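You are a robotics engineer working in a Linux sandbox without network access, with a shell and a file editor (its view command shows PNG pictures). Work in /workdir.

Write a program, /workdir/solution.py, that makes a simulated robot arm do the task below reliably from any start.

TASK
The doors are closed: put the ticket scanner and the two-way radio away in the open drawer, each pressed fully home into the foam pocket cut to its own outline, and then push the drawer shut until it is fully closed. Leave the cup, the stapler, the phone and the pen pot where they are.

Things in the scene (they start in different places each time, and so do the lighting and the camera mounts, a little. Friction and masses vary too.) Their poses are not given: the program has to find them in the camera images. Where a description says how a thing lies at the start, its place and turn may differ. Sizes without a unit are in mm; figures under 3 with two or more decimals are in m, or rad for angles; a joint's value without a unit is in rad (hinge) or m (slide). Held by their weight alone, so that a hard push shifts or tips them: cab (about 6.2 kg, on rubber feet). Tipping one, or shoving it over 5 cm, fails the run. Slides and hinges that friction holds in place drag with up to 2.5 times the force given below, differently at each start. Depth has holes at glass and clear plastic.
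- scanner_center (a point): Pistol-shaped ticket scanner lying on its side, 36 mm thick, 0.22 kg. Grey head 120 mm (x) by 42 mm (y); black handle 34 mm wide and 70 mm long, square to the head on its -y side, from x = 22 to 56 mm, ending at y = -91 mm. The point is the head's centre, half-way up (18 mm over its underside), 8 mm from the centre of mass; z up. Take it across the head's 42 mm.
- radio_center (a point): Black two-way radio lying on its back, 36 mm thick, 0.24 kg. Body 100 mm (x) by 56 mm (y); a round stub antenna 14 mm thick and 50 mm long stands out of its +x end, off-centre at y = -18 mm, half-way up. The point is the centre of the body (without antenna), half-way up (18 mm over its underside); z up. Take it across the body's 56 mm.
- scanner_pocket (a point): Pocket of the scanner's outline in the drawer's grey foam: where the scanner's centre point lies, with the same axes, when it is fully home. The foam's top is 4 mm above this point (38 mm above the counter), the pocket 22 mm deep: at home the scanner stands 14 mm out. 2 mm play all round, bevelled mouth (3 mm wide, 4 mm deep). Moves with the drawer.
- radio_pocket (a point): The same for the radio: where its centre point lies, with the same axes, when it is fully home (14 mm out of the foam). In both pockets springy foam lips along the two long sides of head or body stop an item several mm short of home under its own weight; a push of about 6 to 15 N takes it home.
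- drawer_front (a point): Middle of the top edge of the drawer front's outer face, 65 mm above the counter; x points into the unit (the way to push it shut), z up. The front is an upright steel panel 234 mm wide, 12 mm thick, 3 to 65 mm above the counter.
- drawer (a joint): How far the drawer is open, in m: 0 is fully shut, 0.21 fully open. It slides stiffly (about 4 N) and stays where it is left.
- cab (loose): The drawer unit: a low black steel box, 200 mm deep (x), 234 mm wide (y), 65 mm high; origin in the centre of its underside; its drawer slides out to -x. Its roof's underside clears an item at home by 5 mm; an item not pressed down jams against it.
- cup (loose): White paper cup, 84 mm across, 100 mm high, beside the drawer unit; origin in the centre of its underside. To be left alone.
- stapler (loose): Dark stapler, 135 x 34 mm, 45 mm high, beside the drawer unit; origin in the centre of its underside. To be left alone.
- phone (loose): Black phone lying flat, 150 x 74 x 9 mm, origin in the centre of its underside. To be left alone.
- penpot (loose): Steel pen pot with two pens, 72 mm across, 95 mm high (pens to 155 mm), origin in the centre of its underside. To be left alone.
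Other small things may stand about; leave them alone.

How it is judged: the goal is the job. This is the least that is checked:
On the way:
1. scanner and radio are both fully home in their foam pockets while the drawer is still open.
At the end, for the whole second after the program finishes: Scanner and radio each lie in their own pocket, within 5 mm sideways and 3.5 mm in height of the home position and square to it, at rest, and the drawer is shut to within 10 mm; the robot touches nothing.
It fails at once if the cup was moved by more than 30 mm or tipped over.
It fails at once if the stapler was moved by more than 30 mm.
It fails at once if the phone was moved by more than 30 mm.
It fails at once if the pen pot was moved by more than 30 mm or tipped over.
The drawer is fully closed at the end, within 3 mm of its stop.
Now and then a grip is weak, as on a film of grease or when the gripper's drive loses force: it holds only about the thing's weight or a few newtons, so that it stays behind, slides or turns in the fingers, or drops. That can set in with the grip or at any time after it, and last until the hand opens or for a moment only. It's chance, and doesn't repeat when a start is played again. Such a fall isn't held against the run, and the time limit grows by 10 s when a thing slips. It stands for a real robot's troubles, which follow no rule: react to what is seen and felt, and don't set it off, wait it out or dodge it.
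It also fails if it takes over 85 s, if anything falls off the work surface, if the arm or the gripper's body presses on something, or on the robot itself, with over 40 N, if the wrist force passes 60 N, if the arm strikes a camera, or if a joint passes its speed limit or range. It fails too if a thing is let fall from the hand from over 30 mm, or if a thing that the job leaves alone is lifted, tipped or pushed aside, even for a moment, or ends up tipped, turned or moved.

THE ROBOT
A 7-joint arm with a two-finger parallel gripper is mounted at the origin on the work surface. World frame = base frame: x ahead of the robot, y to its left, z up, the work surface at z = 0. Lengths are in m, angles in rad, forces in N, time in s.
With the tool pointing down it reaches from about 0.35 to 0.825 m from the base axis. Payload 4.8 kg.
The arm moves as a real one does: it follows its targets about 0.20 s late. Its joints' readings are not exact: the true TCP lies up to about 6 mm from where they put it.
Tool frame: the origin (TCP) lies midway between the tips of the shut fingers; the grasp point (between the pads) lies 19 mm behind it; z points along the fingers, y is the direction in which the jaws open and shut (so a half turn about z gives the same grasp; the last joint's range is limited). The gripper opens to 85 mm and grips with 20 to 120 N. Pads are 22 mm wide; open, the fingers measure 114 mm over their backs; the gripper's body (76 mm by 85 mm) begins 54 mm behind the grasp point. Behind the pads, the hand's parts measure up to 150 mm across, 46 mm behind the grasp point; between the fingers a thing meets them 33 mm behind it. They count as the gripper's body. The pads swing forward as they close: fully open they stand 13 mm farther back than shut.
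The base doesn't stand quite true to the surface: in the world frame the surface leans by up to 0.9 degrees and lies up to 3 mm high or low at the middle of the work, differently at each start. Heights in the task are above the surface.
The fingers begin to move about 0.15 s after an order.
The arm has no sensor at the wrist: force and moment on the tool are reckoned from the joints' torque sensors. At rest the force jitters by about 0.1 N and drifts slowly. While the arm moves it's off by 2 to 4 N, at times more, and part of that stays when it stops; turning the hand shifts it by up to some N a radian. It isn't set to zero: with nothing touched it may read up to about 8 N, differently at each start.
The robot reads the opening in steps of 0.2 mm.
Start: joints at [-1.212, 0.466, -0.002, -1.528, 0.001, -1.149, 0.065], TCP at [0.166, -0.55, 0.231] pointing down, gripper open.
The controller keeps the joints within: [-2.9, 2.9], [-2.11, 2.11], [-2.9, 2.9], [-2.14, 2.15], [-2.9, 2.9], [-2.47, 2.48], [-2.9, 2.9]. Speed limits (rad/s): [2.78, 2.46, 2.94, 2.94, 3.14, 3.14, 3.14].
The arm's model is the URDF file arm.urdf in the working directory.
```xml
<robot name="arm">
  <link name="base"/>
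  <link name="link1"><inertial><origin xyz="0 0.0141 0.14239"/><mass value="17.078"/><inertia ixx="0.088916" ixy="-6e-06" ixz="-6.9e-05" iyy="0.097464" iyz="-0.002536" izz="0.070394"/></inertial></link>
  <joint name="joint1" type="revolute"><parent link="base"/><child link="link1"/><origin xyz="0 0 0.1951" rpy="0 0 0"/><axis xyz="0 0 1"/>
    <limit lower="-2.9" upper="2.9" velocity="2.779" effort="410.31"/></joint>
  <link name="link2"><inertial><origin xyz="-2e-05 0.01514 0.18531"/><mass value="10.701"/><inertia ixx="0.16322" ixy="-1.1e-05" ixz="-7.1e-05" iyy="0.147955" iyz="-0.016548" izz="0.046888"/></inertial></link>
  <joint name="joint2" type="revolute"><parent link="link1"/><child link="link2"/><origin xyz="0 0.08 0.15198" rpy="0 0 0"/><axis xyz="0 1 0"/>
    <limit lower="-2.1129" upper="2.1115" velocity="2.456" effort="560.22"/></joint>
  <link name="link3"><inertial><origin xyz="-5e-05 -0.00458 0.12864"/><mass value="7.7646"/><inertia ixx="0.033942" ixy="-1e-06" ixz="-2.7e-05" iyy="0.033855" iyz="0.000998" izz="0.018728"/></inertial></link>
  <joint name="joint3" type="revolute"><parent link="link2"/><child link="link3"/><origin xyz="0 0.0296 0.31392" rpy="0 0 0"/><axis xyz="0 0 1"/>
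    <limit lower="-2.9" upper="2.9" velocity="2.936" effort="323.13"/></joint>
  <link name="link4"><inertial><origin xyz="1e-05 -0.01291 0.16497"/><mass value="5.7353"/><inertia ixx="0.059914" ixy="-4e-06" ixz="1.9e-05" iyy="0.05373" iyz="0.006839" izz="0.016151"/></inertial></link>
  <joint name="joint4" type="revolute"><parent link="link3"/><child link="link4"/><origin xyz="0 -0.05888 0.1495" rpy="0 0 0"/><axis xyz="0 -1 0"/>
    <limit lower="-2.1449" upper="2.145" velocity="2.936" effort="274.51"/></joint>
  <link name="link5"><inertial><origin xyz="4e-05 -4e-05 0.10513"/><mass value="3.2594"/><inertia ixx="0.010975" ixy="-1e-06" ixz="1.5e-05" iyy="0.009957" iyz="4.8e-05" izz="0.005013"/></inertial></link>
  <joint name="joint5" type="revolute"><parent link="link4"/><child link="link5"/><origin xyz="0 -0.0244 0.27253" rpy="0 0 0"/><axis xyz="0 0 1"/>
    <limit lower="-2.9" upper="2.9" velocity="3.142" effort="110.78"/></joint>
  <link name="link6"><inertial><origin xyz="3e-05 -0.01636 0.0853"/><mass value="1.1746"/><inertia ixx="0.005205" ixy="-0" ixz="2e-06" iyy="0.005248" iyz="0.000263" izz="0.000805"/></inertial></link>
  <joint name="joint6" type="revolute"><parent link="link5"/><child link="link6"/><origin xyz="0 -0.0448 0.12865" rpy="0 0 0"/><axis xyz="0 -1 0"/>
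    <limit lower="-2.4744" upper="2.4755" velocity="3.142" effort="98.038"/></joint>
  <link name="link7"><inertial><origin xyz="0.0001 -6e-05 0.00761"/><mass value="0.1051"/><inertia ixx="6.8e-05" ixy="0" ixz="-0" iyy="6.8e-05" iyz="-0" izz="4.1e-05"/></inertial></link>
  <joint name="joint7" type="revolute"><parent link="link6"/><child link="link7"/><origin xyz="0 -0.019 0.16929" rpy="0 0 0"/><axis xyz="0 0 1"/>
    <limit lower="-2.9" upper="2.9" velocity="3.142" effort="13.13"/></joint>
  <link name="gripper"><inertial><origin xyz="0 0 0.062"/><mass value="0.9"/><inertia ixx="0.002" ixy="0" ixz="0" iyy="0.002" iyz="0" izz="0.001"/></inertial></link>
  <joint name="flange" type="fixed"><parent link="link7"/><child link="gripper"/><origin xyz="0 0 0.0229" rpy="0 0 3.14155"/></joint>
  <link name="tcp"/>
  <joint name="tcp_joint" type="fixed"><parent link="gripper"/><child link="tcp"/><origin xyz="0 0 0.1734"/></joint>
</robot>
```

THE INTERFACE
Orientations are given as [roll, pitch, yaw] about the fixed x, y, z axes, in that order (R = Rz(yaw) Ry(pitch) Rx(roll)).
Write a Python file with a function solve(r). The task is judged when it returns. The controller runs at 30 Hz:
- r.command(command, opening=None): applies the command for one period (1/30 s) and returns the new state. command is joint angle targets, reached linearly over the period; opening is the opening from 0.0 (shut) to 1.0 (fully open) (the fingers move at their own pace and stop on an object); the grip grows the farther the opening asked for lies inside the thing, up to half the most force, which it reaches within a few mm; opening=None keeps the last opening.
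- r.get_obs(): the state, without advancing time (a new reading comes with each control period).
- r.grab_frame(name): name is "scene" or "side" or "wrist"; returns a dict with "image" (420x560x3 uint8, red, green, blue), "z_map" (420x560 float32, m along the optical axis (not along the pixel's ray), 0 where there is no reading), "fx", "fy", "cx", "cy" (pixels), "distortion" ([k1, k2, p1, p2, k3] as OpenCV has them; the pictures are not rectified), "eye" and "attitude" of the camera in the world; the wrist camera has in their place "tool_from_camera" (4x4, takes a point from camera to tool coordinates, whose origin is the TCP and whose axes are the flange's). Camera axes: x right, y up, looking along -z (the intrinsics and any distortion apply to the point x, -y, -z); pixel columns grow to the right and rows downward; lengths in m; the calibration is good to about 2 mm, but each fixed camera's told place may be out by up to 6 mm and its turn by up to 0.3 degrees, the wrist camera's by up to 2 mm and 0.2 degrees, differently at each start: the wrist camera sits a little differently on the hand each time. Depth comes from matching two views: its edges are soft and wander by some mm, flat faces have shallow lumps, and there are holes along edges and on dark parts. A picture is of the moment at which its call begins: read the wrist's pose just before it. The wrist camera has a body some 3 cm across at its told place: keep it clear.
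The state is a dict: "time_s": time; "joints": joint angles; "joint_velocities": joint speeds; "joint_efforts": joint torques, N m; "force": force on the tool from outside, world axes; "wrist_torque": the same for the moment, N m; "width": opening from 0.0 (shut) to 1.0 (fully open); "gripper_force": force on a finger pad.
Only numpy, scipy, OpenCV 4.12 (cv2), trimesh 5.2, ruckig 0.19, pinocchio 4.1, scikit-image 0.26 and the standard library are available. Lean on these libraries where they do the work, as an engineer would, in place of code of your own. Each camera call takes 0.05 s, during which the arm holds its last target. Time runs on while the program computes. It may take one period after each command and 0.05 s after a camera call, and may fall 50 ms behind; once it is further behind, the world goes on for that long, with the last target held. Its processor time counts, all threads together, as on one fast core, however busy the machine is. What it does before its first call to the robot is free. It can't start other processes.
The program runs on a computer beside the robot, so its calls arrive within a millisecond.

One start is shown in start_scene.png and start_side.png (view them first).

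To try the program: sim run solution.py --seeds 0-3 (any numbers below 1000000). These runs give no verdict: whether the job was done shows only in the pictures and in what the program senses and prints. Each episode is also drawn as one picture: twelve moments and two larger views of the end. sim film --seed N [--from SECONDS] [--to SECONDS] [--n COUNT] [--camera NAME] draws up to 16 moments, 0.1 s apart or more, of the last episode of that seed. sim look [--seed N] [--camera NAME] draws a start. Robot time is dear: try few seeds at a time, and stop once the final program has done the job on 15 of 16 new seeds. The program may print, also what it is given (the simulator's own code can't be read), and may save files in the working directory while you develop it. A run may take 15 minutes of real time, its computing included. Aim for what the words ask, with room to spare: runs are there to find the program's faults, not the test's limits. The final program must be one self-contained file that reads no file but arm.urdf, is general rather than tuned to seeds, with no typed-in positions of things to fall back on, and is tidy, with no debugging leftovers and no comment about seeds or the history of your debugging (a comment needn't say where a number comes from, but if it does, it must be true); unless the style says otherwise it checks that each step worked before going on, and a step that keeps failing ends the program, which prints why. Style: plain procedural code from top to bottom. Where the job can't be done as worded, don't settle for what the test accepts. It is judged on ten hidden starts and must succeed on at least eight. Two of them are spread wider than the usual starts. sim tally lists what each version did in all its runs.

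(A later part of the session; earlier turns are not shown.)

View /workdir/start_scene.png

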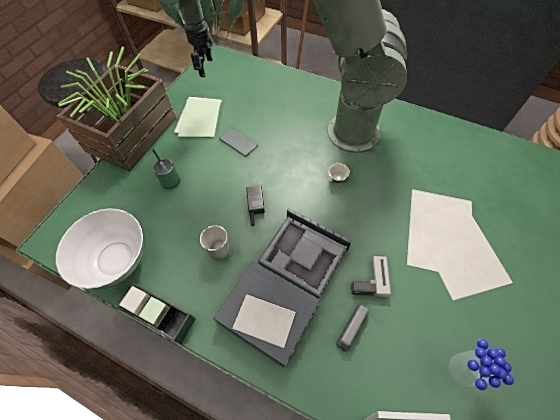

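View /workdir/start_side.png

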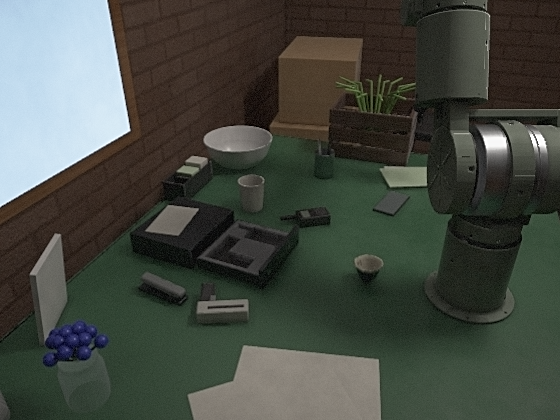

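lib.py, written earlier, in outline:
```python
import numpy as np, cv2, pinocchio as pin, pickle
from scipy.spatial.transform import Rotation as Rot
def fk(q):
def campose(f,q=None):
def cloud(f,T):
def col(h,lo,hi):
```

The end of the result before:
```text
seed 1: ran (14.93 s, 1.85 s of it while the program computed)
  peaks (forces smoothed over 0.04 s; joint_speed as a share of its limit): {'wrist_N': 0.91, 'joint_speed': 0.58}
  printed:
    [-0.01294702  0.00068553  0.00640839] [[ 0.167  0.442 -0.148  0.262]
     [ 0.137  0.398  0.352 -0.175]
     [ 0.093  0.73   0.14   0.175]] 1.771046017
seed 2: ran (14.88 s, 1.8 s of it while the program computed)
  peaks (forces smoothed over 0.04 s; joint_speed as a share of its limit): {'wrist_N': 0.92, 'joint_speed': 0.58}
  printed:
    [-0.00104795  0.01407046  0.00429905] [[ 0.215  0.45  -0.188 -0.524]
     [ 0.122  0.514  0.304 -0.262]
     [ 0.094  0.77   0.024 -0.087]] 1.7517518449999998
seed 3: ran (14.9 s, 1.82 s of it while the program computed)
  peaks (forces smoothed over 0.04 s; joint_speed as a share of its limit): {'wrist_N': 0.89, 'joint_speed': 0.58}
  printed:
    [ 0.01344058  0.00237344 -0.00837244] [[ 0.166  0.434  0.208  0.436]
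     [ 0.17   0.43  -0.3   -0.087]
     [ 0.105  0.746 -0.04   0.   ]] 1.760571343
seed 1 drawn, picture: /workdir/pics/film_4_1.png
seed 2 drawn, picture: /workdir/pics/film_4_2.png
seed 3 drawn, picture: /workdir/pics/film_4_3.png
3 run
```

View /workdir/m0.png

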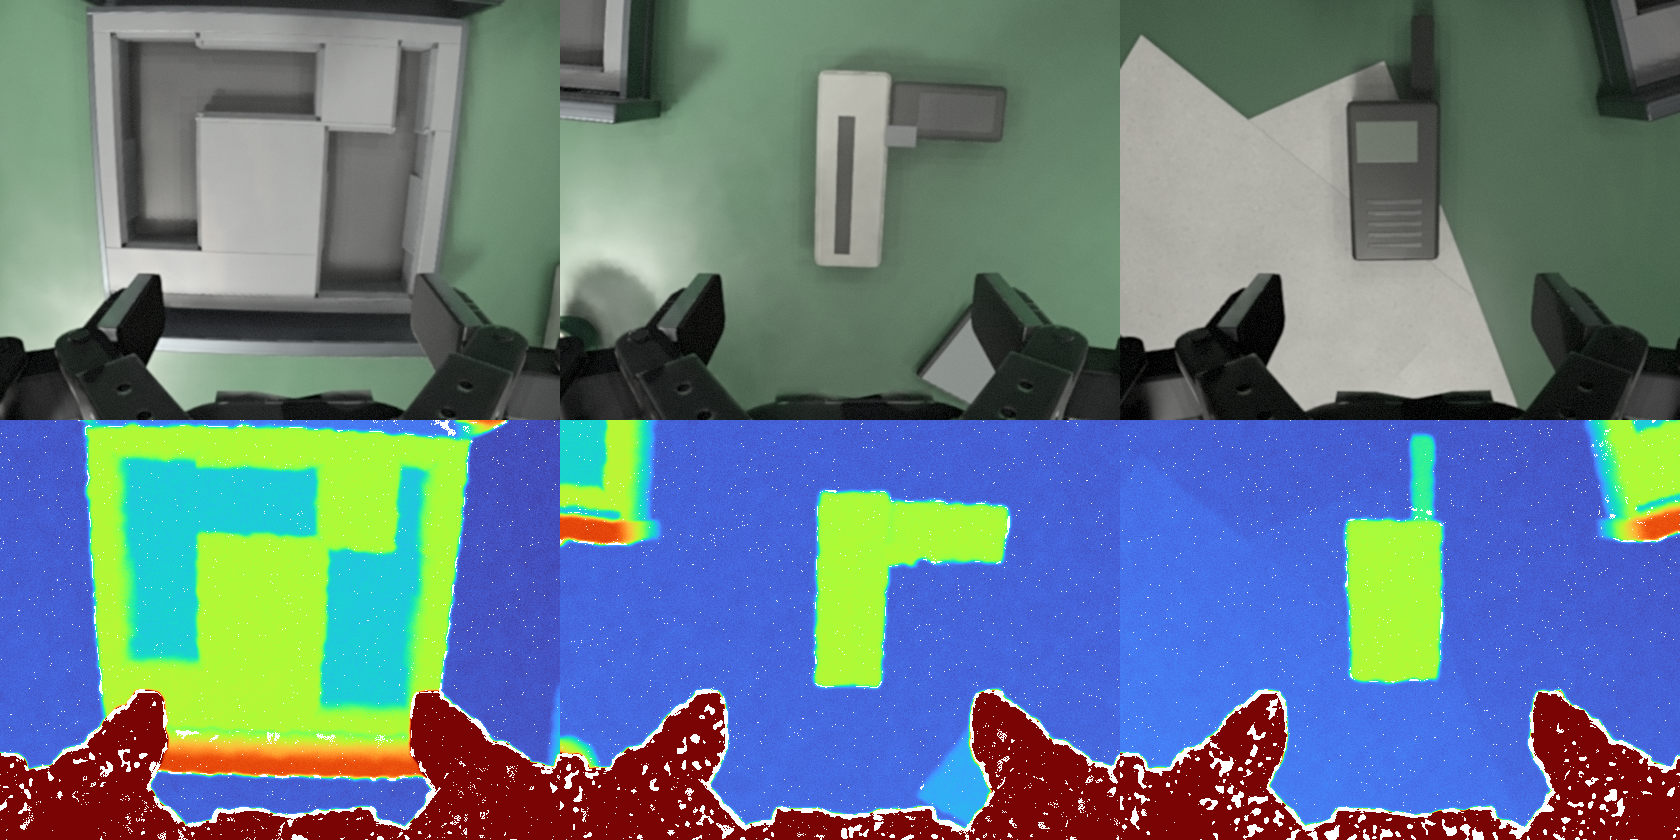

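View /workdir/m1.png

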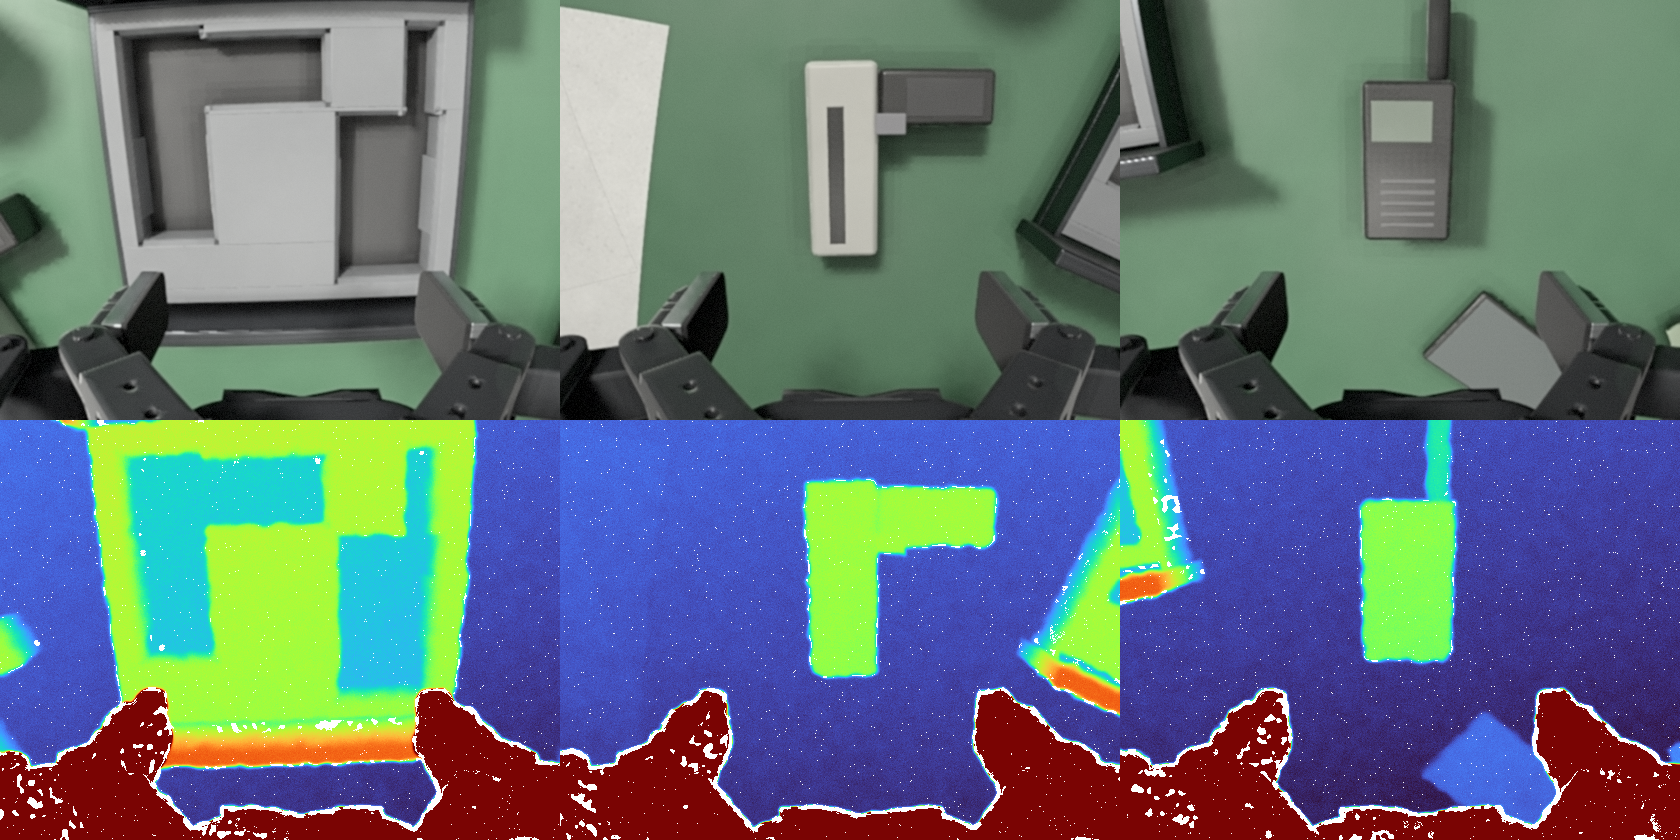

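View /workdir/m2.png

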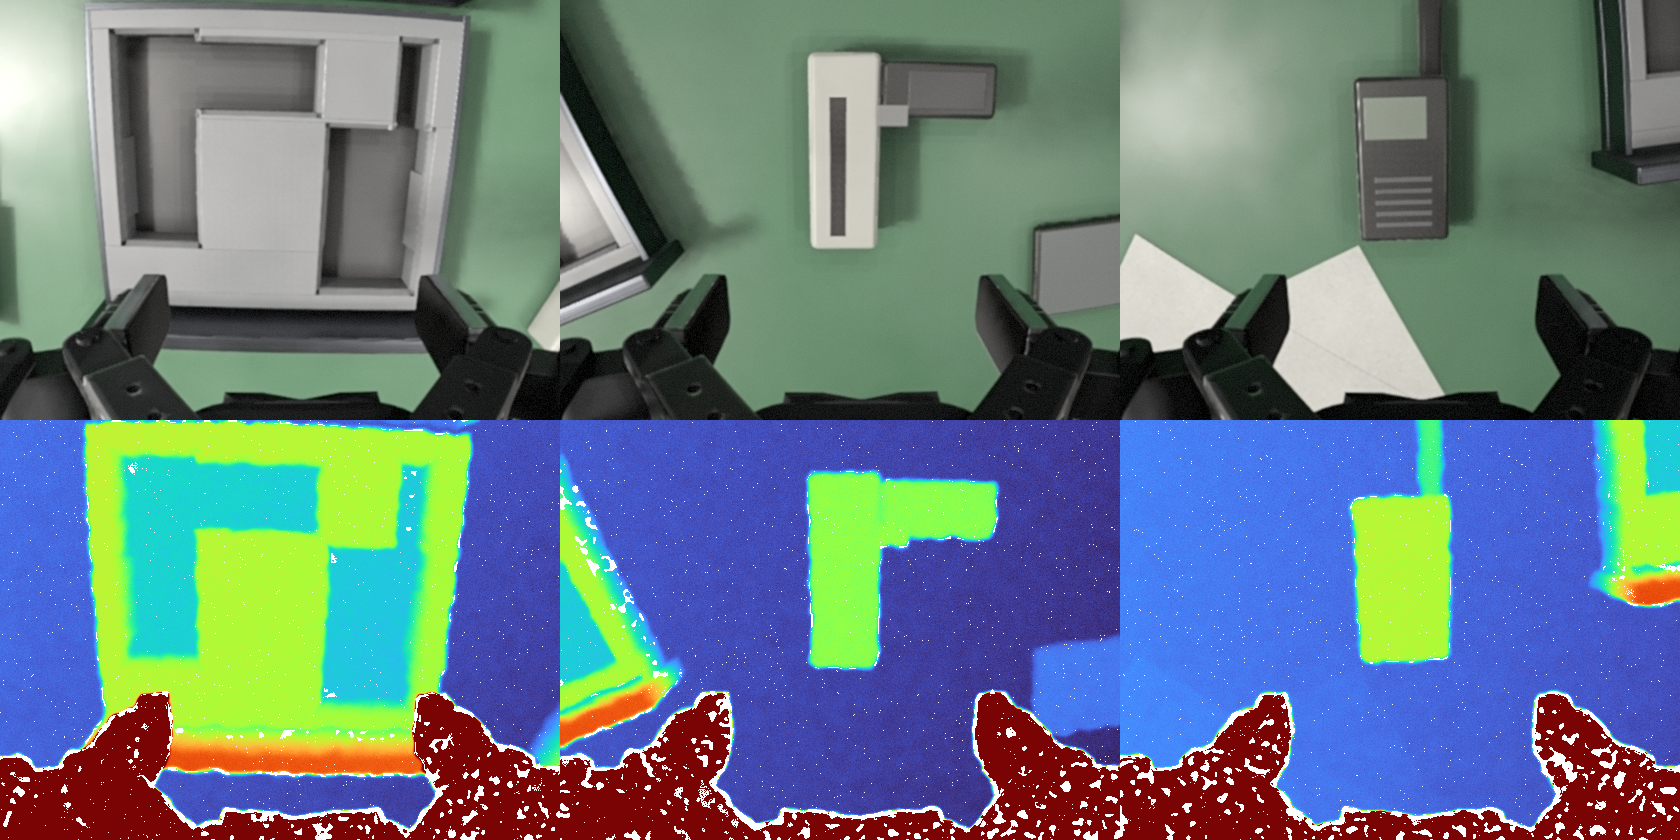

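```bash
cd /workdir; cat > t1.py <<'E'
from lib import *
import glob
from skimage.measure import find_contours
from scipy.optimize import least_squares
np.set_printoptions(precision=2,suppress=True,linewidth=150)
for k,fn in enumerate(sorted(glob.glob('d/ex1*'))):
  out=pickle.load(open(fn,'rb'))
  for n,o,f in out['views']:
    T=fk(o['joints']);print(n,T[:3,3]*1000,np.degrees(Rot.from_matrix(T[:3,:3]).as_euler('xyz')),o['joint_velocities']*1000,o['force'], np.percentile(f['z_map'][f['z_map']>0],[0.1,1]))
  n,o,f=out['views'][0]
  P=cloud(f,campose(f,o['joints']))
  cab=out['det'][2];a=cab[3]
  Q=(P-[cab[1],cab[2],0])@Rot.from_euler('z',a).as_matrix()
  if k==0:
    h,C=ortho(Q,f['image'],-.35,0.05,-.15,.15,.0005)
    cv2.imwrite('m.png',np.hstack([C[...,::-1],col(h,-.005,.07)]))
  for y in (0,):
    s=Q[abs(Q[...,1]-y)<.002]
    print([(x,round(np.median(s[abs(s[:,0]*1000-x)<1,2])*1000)) for x in list(range(-330,-280,2))+list(range(-130,-90,2)) if (abs(s[:,0]*1000-x)<1).any()])
  s=Q[abs(Q[...,0]+.2)<.002]
  print([(x,round(np.median(s[abs(s[:,1]*1000-x)<1,2])*1000)) for x in list(range(-130,-30,2))+list(range(30,130,2)) if (abs(s[:,1]*1000-x)<1).any()])
E
python t1.py
```

View /workdir/m.png

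```text
d0 [513.41 101.37 221.03] [-179.98   -0.12    9.94] [ 4.75  7.5   0.54  4.73  2.41 -1.28  0.54] [ 0.45  1.7  -0.5 ] [0.06 0.07]
d1 [513.35 101.81 139.79] [180.     0.03  10.  ] [-0.54  0.36 -0.17  0.5   1.44  0.28 -0.95] [-1.3   3.54 -0.35] [0.06 0.07]
d2 [536.1   85.81 139.64] [180.     0.   100.02] [-8.17  8.26 -0.69  4.15  1.18 -5.8  -0.86] [-4.85  4.28  0.61] [0.06 0.07]
s [ 422.88 -152.8   140.05] [-179.99    0.     15.05] [-4.12 -0.05  0.76 -0.86 -0.52 -0.65  2.65] [ 3.21  3.56 -1.29] [0.06 0.07]
r [378.62 354.86 140.61] [-179.94   -0.04  -10.06] [ 4.19  7.34  1.08  8.38  1.23 -3.91  0.72] [2.07 1.62 0.44] [0.06 0.07]
[(-314, 50), (-312, 49), (-310, 54), (-308, 57), (-306, 61), (-304, 64), (-302, 65), (-300, 65), (-298, 65), (-296, 44), (-294, 52), (-292, 32), (-290, 34), (-288, 36), (-286, 38), (-284, 37), (-282, 38), (-130, 16), (-128, 18), (-126, 28), (-124, 35), (-122, 37), (-120, 37), (-118, 37), (-116, 37), (-114, 37), (-112, 37), (-110, 36), (-108, 36), (-106, 33), (-104, 27), (-102, 16), (-100, 12), (-98, 60), (-96, 63), (-94, 62), (-92, 64)]
[(-130, -1), (-128, -1), (-126, -1), (-124, -1), (-122, -1), (-120, -1), (-118, -1), (-116, 0), (-114, 3), (-112, 4), (-110, 11), (-102, 32), (-100, 35), (-98, 36), (-96, 36), (-94, 37), (-92, 37), (-90, 37), (-88, 38), (-86, 36), (-84, 28), (-82, 16), (-80, 16), (-78, 16), (-76, 16), (-74, 16), (-72, 16), (-70, 15), (-68, 15), (-66, 15), (-64, 15), (-62, 15), (-60, 15), (-58, 16), (-56, 16), (-54, 15), (-52, 16), (-50, 16), (-48, 15), (-46, 16), (-44, 16), (-42, 15), (-40, 16), (-38, 16), (-36, 16), (-34, 16), (-32, 16), (30, 37), (32, 37), (34, 37), (36, 37), (38, 37), (40, 37), (42, 37), (44, 37), (46, 37), (48, 38), (50, 37), (52, 36), (54, 30), (56, 25), (58, 19), (60, 16), (62, 15), (64, 16), (66, 16), (68, 16), (70, 16), (72, 16), (74, 16), (76, 17), (78, 16), (80, 16), (82, 17), (84, 16), (86, 17), (88, 17), (90, 16), (92, 16), (94, 16), (96, 17), (98, 22), (100, 33), (102, 37), (104, 37), (106, 38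), (108, 38), (110, 38), (112, 38), (114, 37), (116, 34), (118, 29), (120, 27), (124, 18), (128, 9)]
d0 [525.91 -40.41 220.55] [-179.99   -0.07   -0.06] [ 3.69  2.45 -0.39  4.54  0.33 -3.92 -0.47] [-3.    0.54  1.77] [0.06 0.07]
d1 [526.   -39.99 139.77] [180.     0.03   0.  ] [ 0.04  1.6  -0.49 -2.25 -0.69  0.45 -0.47] [-0.2   2.17  1.02] [0.06 0.07]
d2 [545.67 -59.67 139.65] [180.     0.    90.02] [-7.56  7.28 -0.7   4.38  0.12 -6.44 -4.22] [-1.39 -1.42 -1.12] [0.06 0.07]
s [416.34 199.27 140.37] [-179.99   -0.02   24.95] [ 4.75 -1.48  1.72 -1.84  0.79  2.85  1.85] [-0.14 -0.34 -0.21] [0.06 0.07]
r [ 410.46 -297.63  140.72] [179.96  -0.08  -4.92] [-6.64  6.98  0.88  5.07  1.21 -2.53  0.22] [-0.45  1.51 -0.46] [0.06 0.07]
[(-330, 2), (-328, 5), (-326, 11), (-324, 13), (-318, 25), (-316, 26), (-304, 48), (-302, 53), (-300, 56), (-298, 58), (-296, 60), (-294, 61), (-292, 61), (-290, 60), (-288, 47), (-286, 29), (-284, 31), (-282, 34), (-130, 16), (-128, 16), (-126, 17), (-124, 17), (-122, 18), (-120, 22), (-118, 33), (-116, 37), (-114, 39), (-112, 39), (-110, 39), (-108, 39), (-106, 38), (-104, 39), (-102, 38), (-100, 33), (-98, 62), (-96, 65), (-94, 65), (-92, 66)]
[(-130, -3), (-128, -3), (-126, -2), (-124, -3), (-122, -3), (-120, 1), (-118, 6), (-116, 8), (-114, 16), (-112, 20), (-110, 26), (-108, 30), (-106, 34), (-104, 36), (-102, 36), (-100, 36), (-98, 36), (-96, 35), (-94, 34), (-92, 30), (-90, 22), (-88, 15), (-86, 14), (-84, 14), (-82, 14), (-80, 15), (-78, 14), (-76, 14), (-74, 14), (-72, 14), (-70, 14), (-68, 14), (-66, 14), (-64, 14), (-62, 14), (-60, 14), (-58, 14), (-56, 14), (-54, 14), (-52, 14), (-50, 15), (-48, 15), (-46, 15), (-44, 14), (-42, 14), (-40, 14), (-38, 14), (-36, 15), (-34, 18), (-32, 25), (30, 37), (32, 36), (34, 37), (36, 37), (38, 37), (40, 36), (42, 37), (44, 36), (46, 33), (48, 27), (50, 21), (52, 16), (54, 15), (56, 16), (58, 16), (60, 16), (62, 16), (64, 15), (66, 16), (68, 15), (70, 15), (72, 16), (74, 15), (76, 15), (78, 16), (80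, 16), (82, 16), (84, 16), (86, 16), (88, 16), (90, 21), (92, 28), (94, 34), (96, 36), (98, 37), (100, 37), (102, 37), (104, 37), (106, 38), (108, 36), (110, 34), (112, 28), (114, 23), (116, 21), (118, 16), (122, 7), (124, 2), (126, 0), (128, 1)]
d0 [550.88  42.73 221.04] [-179.97   -0.11   -5.06] [ 3.68 -0.07 -1.22  3.98 -0.03 -2.52  2.53] [ 2.28  1.59 -0.78] [0.07 0.07]
d1 [550.86  43.17 139.81] [179.99   0.02  -4.99] [-0.36  0.26 -1.51 -3.41 -0.81  1.94 -0.63] [ 0.13  1.35 -1.86] [0.07 0.07]
d2 [568.64  21.8  139.61] [-180.      0.01   85.03] [-6.69  4.38 -1.3   7.67  2.55 -8.22 -3.7 ] [-1.35  0.8  -2.61] [0.07 0.07]
s [ 433.1  -177.7   140.25] [-180.     -0.01  -29.94] [-1.79 -2.24 -0.38 -4.78  0.11  4.28  3.67] [ 1.61 -0.78 -3.09] [0.07 0.07]
r [495.08 308.65 141.09] [-179.92   -0.08  -15.06] [ 5.83 11.46 -0.8   9.03  0.39 -3.53 -0.61] [-1.97 -0.86 -1.85] [0.07 0.07]
[(-330, 15), (-328, 18), (-322, 95), (-320, 32), (-314, 44), (-312, 47), (-306, 58), (-304, 61), (-302, 62), (-300, 63), (-298, 64), (-296, 58), (-294, 40), (-292, 30), (-290, 31), (-288, 34), (-286, 36), (-284, 36), (-282, 36), (-130, 16), (-128, 16), (-126, 20), (-124, 32), (-122, 36), (-120, 38), (-118, 38), (-116, 38), (-114, 38), (-112, 39), (-110, 39), (-108, 38), (-106, 37), (-104, 34), (-102, 27), (-100, 20), (-98, 11), (-96, 3), (-94, 0), (-92, 2)]
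[(-130, -3), (-128, -3), (-126, -3), (-124, -3), (-122, -3), (-120, -3), (-118, -3), (-116, -1), (-114, 2), (-112, 7), (-110, 11), (-108, 15), (-106, 19), (-104, 25), (-102, 27), (-100, 32), (-98, 35), (-96, 35), (-94, 36), (-92, 36), (-90, 36), (-88, 35), (-86, 33), (-84, 28), (-82, 18), (-80, 14), (-78, 14), (-76, 14), (-74, 15), (-72, 15), (-70, 15), (-68, 15), (-66, 14), (-64, 14), (-62, 15), (-60, 15), (-58, 15), (-56, 15), (-54, 15), (-52, 15), (-50, 16), (-48, 15), (-46, 15), (-44, 14), (-42, 15), (-40, 15), (-38, 15), (-36, 15), (-34, 15), (-32, 15), (30, 37), (32, 37), (34, 37), (36, 37), (38, 38), (40, 38), (42, 38), (44, 38), (46, 38), (48, 38), (50, 37), (52, 35), (54, 30), (56, 24), (58, 19), (60, 17), (62, 16), (64, 16), (66, 17), (68, 16), (70, 16), (72, 16), (74, 17), (76, 17), (78, 16), (80, 17), (82, 16), (84, 16), (86, 16), (88, 17), (90, 16), (92, 17), (94, 17), (96, 17), (98, 24), (100, 33), (102, 37), (104, 38), (106, 39), (108, 39), (110, 39), (112, 39), (114, 39), (116, 37), (120, 30), (122, 24), (126, 14), (128, 11)]
```

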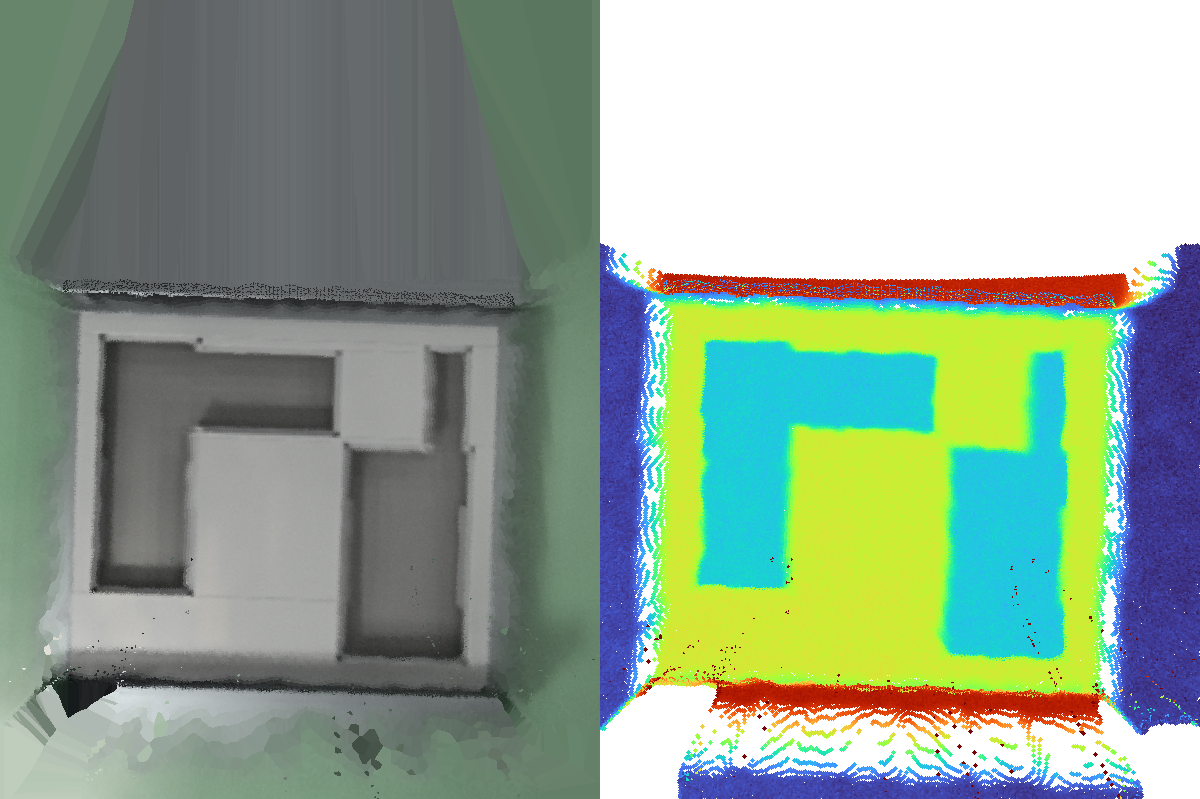

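```bash
cd /workdir; cat > part_a.py <<'E'
"""Stow the ticket scanner and the radio in their foam pockets, then shut the drawer.

The scene camera gives rough places. The wrist camera then measures each pocket, each item on the
counter and each item in the hand, so that the errors of the arm and of the camera mount cancel.
Poses are 4x4 matrices in the world frame. An item's pose is that of its top face, a pocket's that
of its mouth in the foam's top. Lengths are in m.
"""
import cv2
import numpy as np
import pinocchio as pin
import ruckig
from scipy import ndimage
from scipy.optimize import least_squares
from scipy.spatial.transform import Rotation
from skimage.measure import find_contours

# Outlines are boxes (x0, x1, y0, y1) about the item's centre point. A stub lies below the top face.
SCANNER = {"name": "scanner", "width": 0.042, "grip_x": -0.001, "stubs": [],
           "body": [(-0.060, 0.060, -0.021, 0.021), (0.022, 0.056, -0.091, 0.0)]}
RADIO = {"name": "radio", "width": 0.056, "grip_x": 0.003,
         "body": [(-0.050, 0.050, -0.028, 0.028)], "stubs": [(0.040, 0.100, -0.025, -0.011)]}
ITEMS = (SCANNER, RADIO)
THICKNESS = 0.036
STUB_SUNK = 0.011
HOME_PROUD = 0.014
POCKET_PLAY = 0.002
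BEVEL_DEPTH = 0.004
FOAM_HEIGHT = 0.038
CAB_HEIGHT = 0.065
CAB_DEPTH = 0.200
CAB_WIDTH = 0.234
PANEL_THICKNESS = 0.012

RATE = 30
MAX_OPENING = 0.085
JOINT_LIMITS = np.array([2.9, 2.11, 2.9, 2.14, 2.9, 2.47, 2.9])
MODEL = pin.buildModelFromUrdf("arm.urdf")
DATA = MODEL.createData()
TCP = MODEL.getFrameId("tcp")
MAP_CELL = 0.004
MAP_ORIGIN = np.array([0.15, -0.60])
MAP_SHAPE = (225, 300)


# ---------------------------------------------------------------- geometry

def pose(x=0.0, y=0.0, z=0.0, roll=0.0, pitch=0.0, yaw=0.0):
    return pin.SE3(pin.rpy.rpyToMatrix(roll, pitch, yaw), np.array([x, y, z], float)).homogeneous


def transform(T, points):
    return points @ T[:3, :3].T + T[:3, 3]


def relative(frame, T):
    return np.linalg.inv(frame) @ T


def raised(T, dz):
    return pose(z=dz) @ T


def yaw_of(T):
    return np.arctan2(T[1, 0], T[0, 0])


def tilt_of(T):
    return np.arccos(min(1.0, abs(T[2, 2])))


def outline_distance(boxes, points):
    """Signed distance in the xy plane from a union of boxes, negative inside."""
    distances = []
    for x0, x1, y0, y1 in boxes:
        dx = np.maximum(x0 - points[..., 0], points[..., 0] - x1)
        dy = np.maximum(y0 - points[..., 1], points[..., 1] - y1)
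        distances.append(np.hypot(np.maximum(dx, 0), np.maximum(dy, 0)) + np.minimum(np.maximum(dx, dy), 0))
    return np.min(distances, axis=0) if boxes else np.full(points.shape[:-1], np.inf)


def square_grid(radius, cell):
    steps = np.arange(-round(radius / cell), round(radius / cell) + 1) * cell
    x, y = np.meshgrid(steps, steps, indexing="ij")
    return np.stack([x, y, np.zeros_like(x)], axis=-1)


def fit_plane(points, plane, bands):
    """Move the xy plane of `plane` onto the points that lie within ever narrower bands of it."""
    for band in bands:
        local = transform(np.linalg.inv(plane), points)
        local = local[np.abs(local[:, 2]) < band]
        if len(local) < 20:
            break
        a, b, c = np.linalg.lstsq(np.c_[local[:, :2], np.ones(len(local))], local[:, 2], rcond=None)[0]
        plane = plane @ pose(z=c, roll=np.arctan(b), pitch=-np.arctan(a))
    return plane


def tool_pose(joints):
    pin.framesForwardKinematics(MODEL, DATA, joints)
    return DATA.oMf[TCP].homogeneous


def solve_joints(goal, joints):
    """Joints near the given ones that reach `goal` with the redundant joint 3 held; None if there are none."""
    joints, free = joints.copy(), [0, 1, 3, 4, 5, 6]
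    for _ in range(60):
        now = tool_pose(joints)
        error = np.r_[goal[:3, 3] - now[:3, 3], pin.log3(goal[:3, :3] @ now[:3, :3].T)]
        if np.abs(error).max() < 1e-6:
            return joints if np.all(np.abs(joints) < JOINT_LIMITS - 0.02) else None
        jacobian = pin.computeFrameJacobian(MODEL, DATA, joints, TCP, pin.LOCAL_WORLD_ALIGNED)[:, free]
        change = np.linalg.lstsq(jacobian, error, rcond=None)[0]
        joints[free] += change / max(1.0, np.abs(change).max() / 0.3)
    return None


# ---------------------------------------------------------------- seeing

def make_view(frame, camera):
    """A depth picture as world points, with small holes filled and the others NaN."""
    matrix = np.array([[frame["fx"], 0, frame["cx"]], [0, frame["fy"], frame["cy"]], [0, 0, 1]])
    gap, nearest = ndimage.distance_transform_edt(frame["z_map"] <= 0, return_indices=True)
    depth = np.where(gap <= 3, frame["z_map"][tuple(nearest)], np.nan)
    maps = cv2.initInverseRectificationMap(matrix, frame["distortion"], None, np.eye(3), depth.shape[::-1],
                                           cv2.CV_32FC1)
    points = np.stack([maps[0] * depth, -maps[1] * depth, -depth], axis=-1)
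    return {"points": transform(camera, points), "camera": camera, "matrix": matrix,
            "distortion": frame["distortion"]}


def seen_at(view, points):
    """What the view shows along the rays through the given world points, NaN outside the picture."""
    local = transform(np.linalg.inv(view["camera"]), points).reshape(-1, 3) * [1, -1, -1]
    pixels = cv2.projectPoints(local, np.zeros(3), np.zeros(3), view["matrix"], view["distortion"])[0][:, 0]
    col, row = np.round(np.clip(pixels, -1, 1e4)).astype(int).T
    rows, cols = view["points"].shape[:2]
    inside = (row >= 0) & (row < rows) & (col >= 0) & (col < cols) & (np.hypot(*local.T[:2]) < 1.2 * local[:, 2])
    seen = np.full(local.shape, np.nan)
    seen[inside] = view["points"][row[inside], col[inside]]
    return seen.reshape(points.shape)


def valid_points(view, stride=1):
    points = view["points"][::stride, ::stride]
    return points[np.isfinite(points[..., 2])]


def mask_hand(view, tool, opening):
    """Blank the gripper's own pixels and the soft edges around them."""
    x, y, z = np.moveaxis(transform(np.linalg.inv(tool), view["points"]), -1, 0)
    fingers = (np.abs(x) < 0.015) & (np.abs(y) > opening / 2) & (np.abs(y) < opening / 2 + 0.015) & (z < 0)
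    body = (np.abs(x) < 0.045) & (z < -0.04)
    hand = cv2.dilate(np.uint8(fingers | body), np.ones((13, 13), np.uint8))
    view["points"][hand > 0] = np.nan


def height_map(points):
    """Highest point in each map cell; NaN where nothing was seen."""
    cells = np.round((points[:, :2] - MAP_ORIGIN) / MAP_CELL).astype(int)
    keep = np.all((cells >= 0) & (cells < MAP_SHAPE), axis=1) & (points[:, 2] < 0.2)
    heights = np.full(MAP_SHAPE, np.nan)
    np.fmax.at(heights, tuple(cells[keep].T), points[keep, 2])
    gap, nearest = ndimage.distance_transform_edt(np.isnan(heights), return_indices=True)
    return np.where(gap < 1.5, heights[tuple(nearest)], np.nan)


def match_relief(heights, levels, radius):
    """Where the map best shows a thing made of (boxes, height) levels with bare counter around it."""
    heights = np.float32(np.clip(np.nan_to_num(heights), 0, 0.09))
    grid = square_grid(radius, MAP_CELL)
    distances = [outline_distance(boxes, grid) for boxes, _ in levels]
    relief = np.float32(np.max([(d < 0) * height for d, (_, height) in zip(distances, levels)], axis=0))
    window = np.float32(np.min(distances, axis=0) < 0.016)
    best = (np.inf, None)
    for yaw in np.radians(np.arange(-180, 180, 5)):
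        cost = (cv2.filter2D(heights ** 2, -1, turned(window, yaw))
                - 2 * cv2.filter2D(heights, -1, turned(relief, yaw))) / np.sum(relief ** 2) + 1
        cell = np.unravel_index(cost.argmin(), cost.shape)
        if cost[cell] < best[0]:
            best = (cost[cell], pose(*(MAP_ORIGIN + np.array(cell) * MAP_CELL), yaw=yaw))
    return best


def turned(template, yaw):
    middle = (len(template) - 1) / 2
    return cv2.warpAffine(template, cv2.getRotationMatrix2D((middle, middle), np.degrees(yaw), 1), template.shape)


def candidate_planes(view, guess, radius, counter):
    """The largest flat faces above the counter near `guess` that lean under 65 degrees, by RANSAC."""
    points = view["points"][::3, ::3]
    normals = np.cross(np.roll(points, -3, 0) - np.roll(points, 3, 0), np.roll(points, -3, 1) - np.roll(points, 3, 1))
    normals /= np.linalg.norm(normals, axis=-1, keepdims=True) + 1e-12
    keep = ((np.linalg.norm(points - guess[:3, 3], axis=-1) < radius) & (normals[..., 2] > 0.42)
            & (transform(np.linalg.inv(counter), points)[..., 2] > 0.014))
    points, normals = points[keep], normals[keep]
    for _ in range(5):
        if len(points) < 100:
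            return
        tries = np.linspace(0, len(points) - 1, 100).astype(int)
        gaps = points @ normals[tries].T - np.sum(points[tries] * normals[tries], axis=1)
        best = tries[np.argmax(np.sum((np.abs(gaps) < 0.0015) & (normals @ normals[tries].T > 0.95), axis=0))]
        normal = normals[best]
        plane = np.eye(4)
        plane[:3, :3] = Rotation.align_vectors([normal, guess[:3, 0]], np.eye(3)[[2, 0]], [np.inf, 1])[0].as_matrix()
        plane[:3, 3] = guess[:3, 3] + normal * (normal @ (points[best] - guess[:3, 3]))
        plane = fit_plane(points[normals @ normal > 0.95], plane, (0.003, 0.002, 0.0015))
        yield plane
        rest = np.abs((points - plane[:3, 3]) @ plane[:3, 2]) > 0.002
        points, normals = points[rest], normals[rest]


def match_outline(view, plane, item, hollow, radius, max_turn):
    """Score (1 at best) and rough pose of the item's outline in `plane`, as a face or as a hollow."""
    cell, reach = 0.002, 0.12
    seen = seen_at(view, transform(plane, square_grid(radius + reach, cell)))
    height = transform(np.linalg.inv(plane), seen)[..., 2]
    solid = np.float32(np.abs(height) < 0.003) - np.float32(height < -0.006)
    sunk = np.float32(np.abs(height + STUB_SUNK + 0.003) < 0.007)
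    grid = square_grid(reach, cell)
    distance = outline_distance(item["body"] + (item["stubs"] if hollow else []), grid) - hollow * POCKET_PLAY
    inside, ring = np.float32(distance < -0.002), np.float32((distance > 0.002) & (distance < 0.010))
    template = (inside / inside.sum() - ring / ring.sum()) * (-0.5 if hollow else 0.5)
    stub = np.float32((outline_distance(item["stubs"], grid) < -0.001) & (distance > 0.004))
    best = (-np.inf, None)
    for yaw in np.arange(-max_turn, max_turn + 0.01, np.radians(5)):
        score = cv2.matchTemplate(solid, turned(template, yaw), cv2.TM_CCORR)
        if stub.any():
            score += 0.1 * (cv2.matchTemplate(sunk, turned(stub, yaw), cv2.TM_CCORR) / stub.sum() - 1)
        index = np.unravel_index(score.argmax(), score.shape)
        if score[index] > best[0]:
            best = (score[index], plane @ pose(*(np.array(index) - (len(score) - 1) / 2) * cell, yaw=yaw))
    return best


def refine_outline(view, face, item, hollow):
    """Fit the plane to the face (or to the foam), then the outline to the contour just below that plane."""
    level = 0.009 if hollow else 0.007
    boxes = item["body"] + (item["stubs"] if hollow else [])
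    points = valid_points(view, 2)
    distance = outline_distance(boxes, transform(np.linalg.inv(face), points))
    flat = (distance > 0.009) & (distance < 0.08) if hollow else distance < -0.006
    face = fit_plane(points[flat], face, (0.003, 0.0015, 0.001))
    local = transform(np.linalg.inv(face), view["points"])
    known = cv2.erode(np.uint8(local[..., 2] < 0.005), np.ones((5, 5), np.uint8)) > 0
    pixels = np.vstack(find_contours(local[..., 2], -level, mask=known) + [np.zeros((0, 2))])
    edge = np.stack([ndimage.map_coordinates(local[..., k], pixels.T, order=1) for k in range(3)], axis=-1)
    # A wall that faces away from the camera is hidden: there the contour's ray grazes the wall's top.
    eye = relative(face, view["camera"])[:3, 3]
    top = -BEVEL_DEPTH if hollow else 0.0
    edge = np.stack([edge, eye + (edge - eye) * (top - eye[2]) / (-level - eye[2])])

    def misfit(values, edge):
        x, y, yaw, growth = values
        distance = outline_distance(boxes, transform(np.linalg.inv(pose(x, y, yaw=yaw)), edge))
        return (distance.max(axis=0) - POCKET_PLAY if hollow else distance.min(axis=0)) - growth

    values = np.zeros(4)
    for band in (0.006, 0.003):
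        near = edge[:, np.abs(misfit(values, edge)) < band]
        if near.shape[1] < 100:
            return None
        values = least_squares(misfit, values, args=(near,), loss="soft_l1", f_scale=0.0005,
                               x_scale=[1, 1, 20, 1]).x
    DBG.update(growth=values[3], n=near.shape[1], rms=np.std(misfit(values, near)))
    return face @ pose(values[0], values[1], yaw=values[2])


def locate(view, item, guess, counter, radius, max_turn=np.pi, hollow=False, min_score=0.6):
    """Pose of the item's top face (or, if `hollow`, of its pocket) near `guess`; None if it isn't there."""
    best = (min_score, None)
    for plane in candidate_planes(view, guess, radius + 0.06, counter):
        best = max(best, match_outline(view, plane, item, hollow, radius, max_turn), key=lambda match: match[0])
        if best[0] > min_score + 0.2:
            break
    DBG.update(score=best[0])
    return None if best[1] is None else refine_outline(view, best[1], item, hollow)

DBG={}
E
cat > t2.py <<'E'
exec(open('part_a.py').read())
import glob,pickle,time
cv2.setNumThreads(1)
np.set_printoptions(precision=2,suppress=True,linewidth=150)
def s(T): return None if T is None else np.r_[T[:3,3]*1000,np.degrees(pin.rpy.matrixToRpy(T[:3,:3]))]
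for k,fn in enumerate(sorted(glob.glob('d/ex1*'))):
  out=pickle.load(open(fn,'rb'));sc,ra,cab=out['det']
  f=out['scene'];v=make_view(f,pose(*f['eye'],*f['attitude']));p=valid_points(v)
  counter=fit_plane(p[(p[:,0]>.2)&(p[:,0]<.85)&(abs(p[:,1])<.5)],np.eye(4),(.025,.01,.006,.004,.004))
  h=height_map(transform(np.linalg.inv(counter),p))
  t=time.time();c,T=match_relief(h,[(SCANNER['body'],.036)],.13);print(c,s(T),sc,time.time()-t)
  for n,o,f in out['views']:
    t=time.time();T=tool_pose(o['joints']);v=make_view(f,T@f['tool_from_camera']);mask_hand(v,T,.085)
    if n[0]=='d':
      g=pose(cab[1],cab[2],.038,yaw=cab[3])@pose(-.2);R=[]
      for it in ITEMS:
        P=locate(v,it,g,counter,.1,.3,True);R.append(P);print(n,it['name'],s(P),{k:round(float(x),4) for k,x in DBG.items()},round(time.time()-t,2));t=time.time()
      print('   rel',s(relative(*R)))
    else:
      it,d=(SCANNER,sc) if n=='s' else (RADIO,ra)
      P=locate(v,it,pose(d[1],d[2],.036),counter,.05);print(n,s(P),{k:round(float(x),4) for k,x in DBG.items()},round(time.time()-t,2))
E
OMP_NUM_THREADS=1 python t2.py
```

```text
0.18752724 [ 446. -148.    0.    0.   -0.   10.] (np.float64(0.16740259570049942), np.float64(0.44199999999999995), np.float64(-0.14799999999999996), np.float64(0.2617993877991494)) 0.5091221332550049
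d0 scanner [537.18 183.55  37.49   0.29   0.29   8.19] {'score': 0.9918, 'growth': -0.0001, 'n': 768.0, 'rms': 0.0008} 0.11
d0 radio [516.08  49.06  37.03   0.29   0.3    8.17] {'score': 0.9837, 'growth': 0.0, 'n': 672.0, 'rms': 0.0009} 0.05
   rel [ -40.03 -130.12    0.     -0.01    0.     -0.02]
d1 scanner [536.36 182.78  37.15   0.28   0.26   8.01] {'score': 0.9925, 'growth': -0.0, 'n': 1068.0, 'rms': 0.0008} 0.09
d1 radio [515.7   48.33  36.71   0.25   0.26   8.17] {'score': 0.9684, 'growth': -0.0004, 'n': 895.0, 'rms': 0.0007} 0.05
   rel [ -39.19 -130.27    0.02   -0.03   -0.      0.16]
d2 scanner [536.99 180.96  36.84   0.17   0.27   8.12] {'score': 0.8729, 'growth': -0.0002, 'n': 1109.0, 'rms': 0.0007} 0.09
d2 radio [516.18  46.71  36.73   0.09   0.29   7.93] {'score': 0.9242, 'growth': -0.0002, 'n': 821.0, 'rms': 0.0007} 0.04
   rel [ -39.57 -129.97    0.09   -0.08    0.02   -0.2 ]
s [ 442.37 -150.72   36.58   -0.1     0.39   13.31] {'score': 0.9604, 'growth': -0.0013, 'n': 878.0, 'rms': 0.0008} 0.14
r [393.57 359.15  36.46   0.55   0.6   -9.66] {'score': 0.9517, 'growth': -0.0013, 'n': 591.0, 'rms': 0.0007} 0.2
0.18610835 [438. 212.   0.   0.  -0.  25.] (np.float64(0.16616857478041488), np.float64(0.43400000000000005), np.float64(0.20800000000000007), np.float64(0.4363323129985824)) 0.5039477348327637
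d0 scanner [565.64  29.72  37.52   0.49  -1.3    1.66] {'score': 0.9828, 'growth': -0.0, 'n': 760.0, 'rms': 0.0008} 0.09
d0 radio [ 529.88 -101.54   35.64    0.36   -1.25    1.53] {'score': 0.9929, 'growth': -0.0, 'n': 697.0, 'rms': 0.0008} 0.04
   rel [ -39.57 -130.18    0.14   -0.14    0.05   -0.12]
d1 scanner [564.77  29.22  37.22   0.42  -1.28   1.87] {'score': 0.9908, 'growth': -0.0001, 'n': 1073.0, 'rms': 0.0007} 0.09
d1 radio [ 529.15 -102.06   35.43    0.38   -1.28    1.57] {'score': 0.9604, 'growth': -0.0002, 'n': 895.0, 'rms': 0.0007} 0.04
   rel [ -39.92 -130.05    0.05   -0.04    0.     -0.31]
d2 scanner [565.46  29.54  36.84   0.27  -1.26   1.8 ] {'score': 0.9371, 'growth': -0.0002, 'n': 1088.0, 'rms': 0.0007} 0.09
d2 radio [ 529.93 -101.95   35.43    0.19   -1.24    1.67] {'score': 0.9147, 'growth': -0.0002, 'n': 812.0, 'rms': 0.0007} 0.04
   rel [ -39.66 -130.32    0.09   -0.09    0.02   -0.13]
s [438.42 211.88  34.14  -0.    -1.23  25.94] {'score': 0.972, 'growth': -0.0013, 'n': 882.0, 'rms': 0.0007} 0.14
r [ 435.44 -300.91   31.77    0.41   -1.36   -4.86] {'score': 0.9478, 'growth': -0.0015, 'n': 597.0, 'rms': 0.0006} 0.2
0.23598564 [ 450. -188.    0.    0.    0.  -30.] (np.float64(0.21470813107470238), np.float64(0.44999999999999996), np.float64(-0.18799999999999994), np.float64(-0.5235987755982988)) 0.4949686527252197
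d0 scanner [596.52 115.6   38.12   0.76  -0.51  -6.8 ] {'score': 0.9924, 'growth': 0.0002, 'n': 815.0, 'rms': 0.0006} 0.08
d0 radio [541.8   -9.43  36.04   0.74  -0.52  -7.06] {'score': 0.9943, 'growth': -0.0002, 'n': 676.0, 'rms': 0.0008} 0.04
   rel [ -39.54 -130.64    0.     -0.02   -0.01   -0.26]
d1 scanner [595.92 115.03  38.03   0.75  -0.51  -6.77] {'score': 0.9894, 'growth': -0.0001, 'n': 1103.0, 'rms': 0.0007} 0.08
d1 radio [540.75  -9.78  35.98   0.74  -0.51  -7.  ] {'score': 0.9731, 'growth': -0.0002, 'n': 916.0, 'rms': 0.0006} 0.04
   rel [ -40.1  -130.45    0.01   -0.01   -0.01   -0.24]
d2 scanner [598.6  114.13  38.09   0.87  -0.63  -6.72] {'score': 0.8601, 'growth': -0.0001, 'n': 1105.0, 'rms': 0.0007} 0.09
d2 radio [543.62 -10.6   35.75   0.79  -0.6   -7.1 ] {'score': 0.9198, 'growth': 0.0001, 'n': 836.0, 'rms': 0.0007} 0.05
   rel [ -40.04 -130.32    0.09   -0.09    0.03   -0.38]
s [ 459.58 -191.94   32.7     0.5    -0.19  -29.68] {'score': 0.9699, 'growth': -0.0013, 'n': 883.0, 'rms': 0.0008} 0.14
r [521.79 303.4   37.48   0.92  -0.23 -13.56] {'score': 0.9406, 'growth': -0.0013, 'n': 593.0, 'rms': 0.0006} 0.2
```

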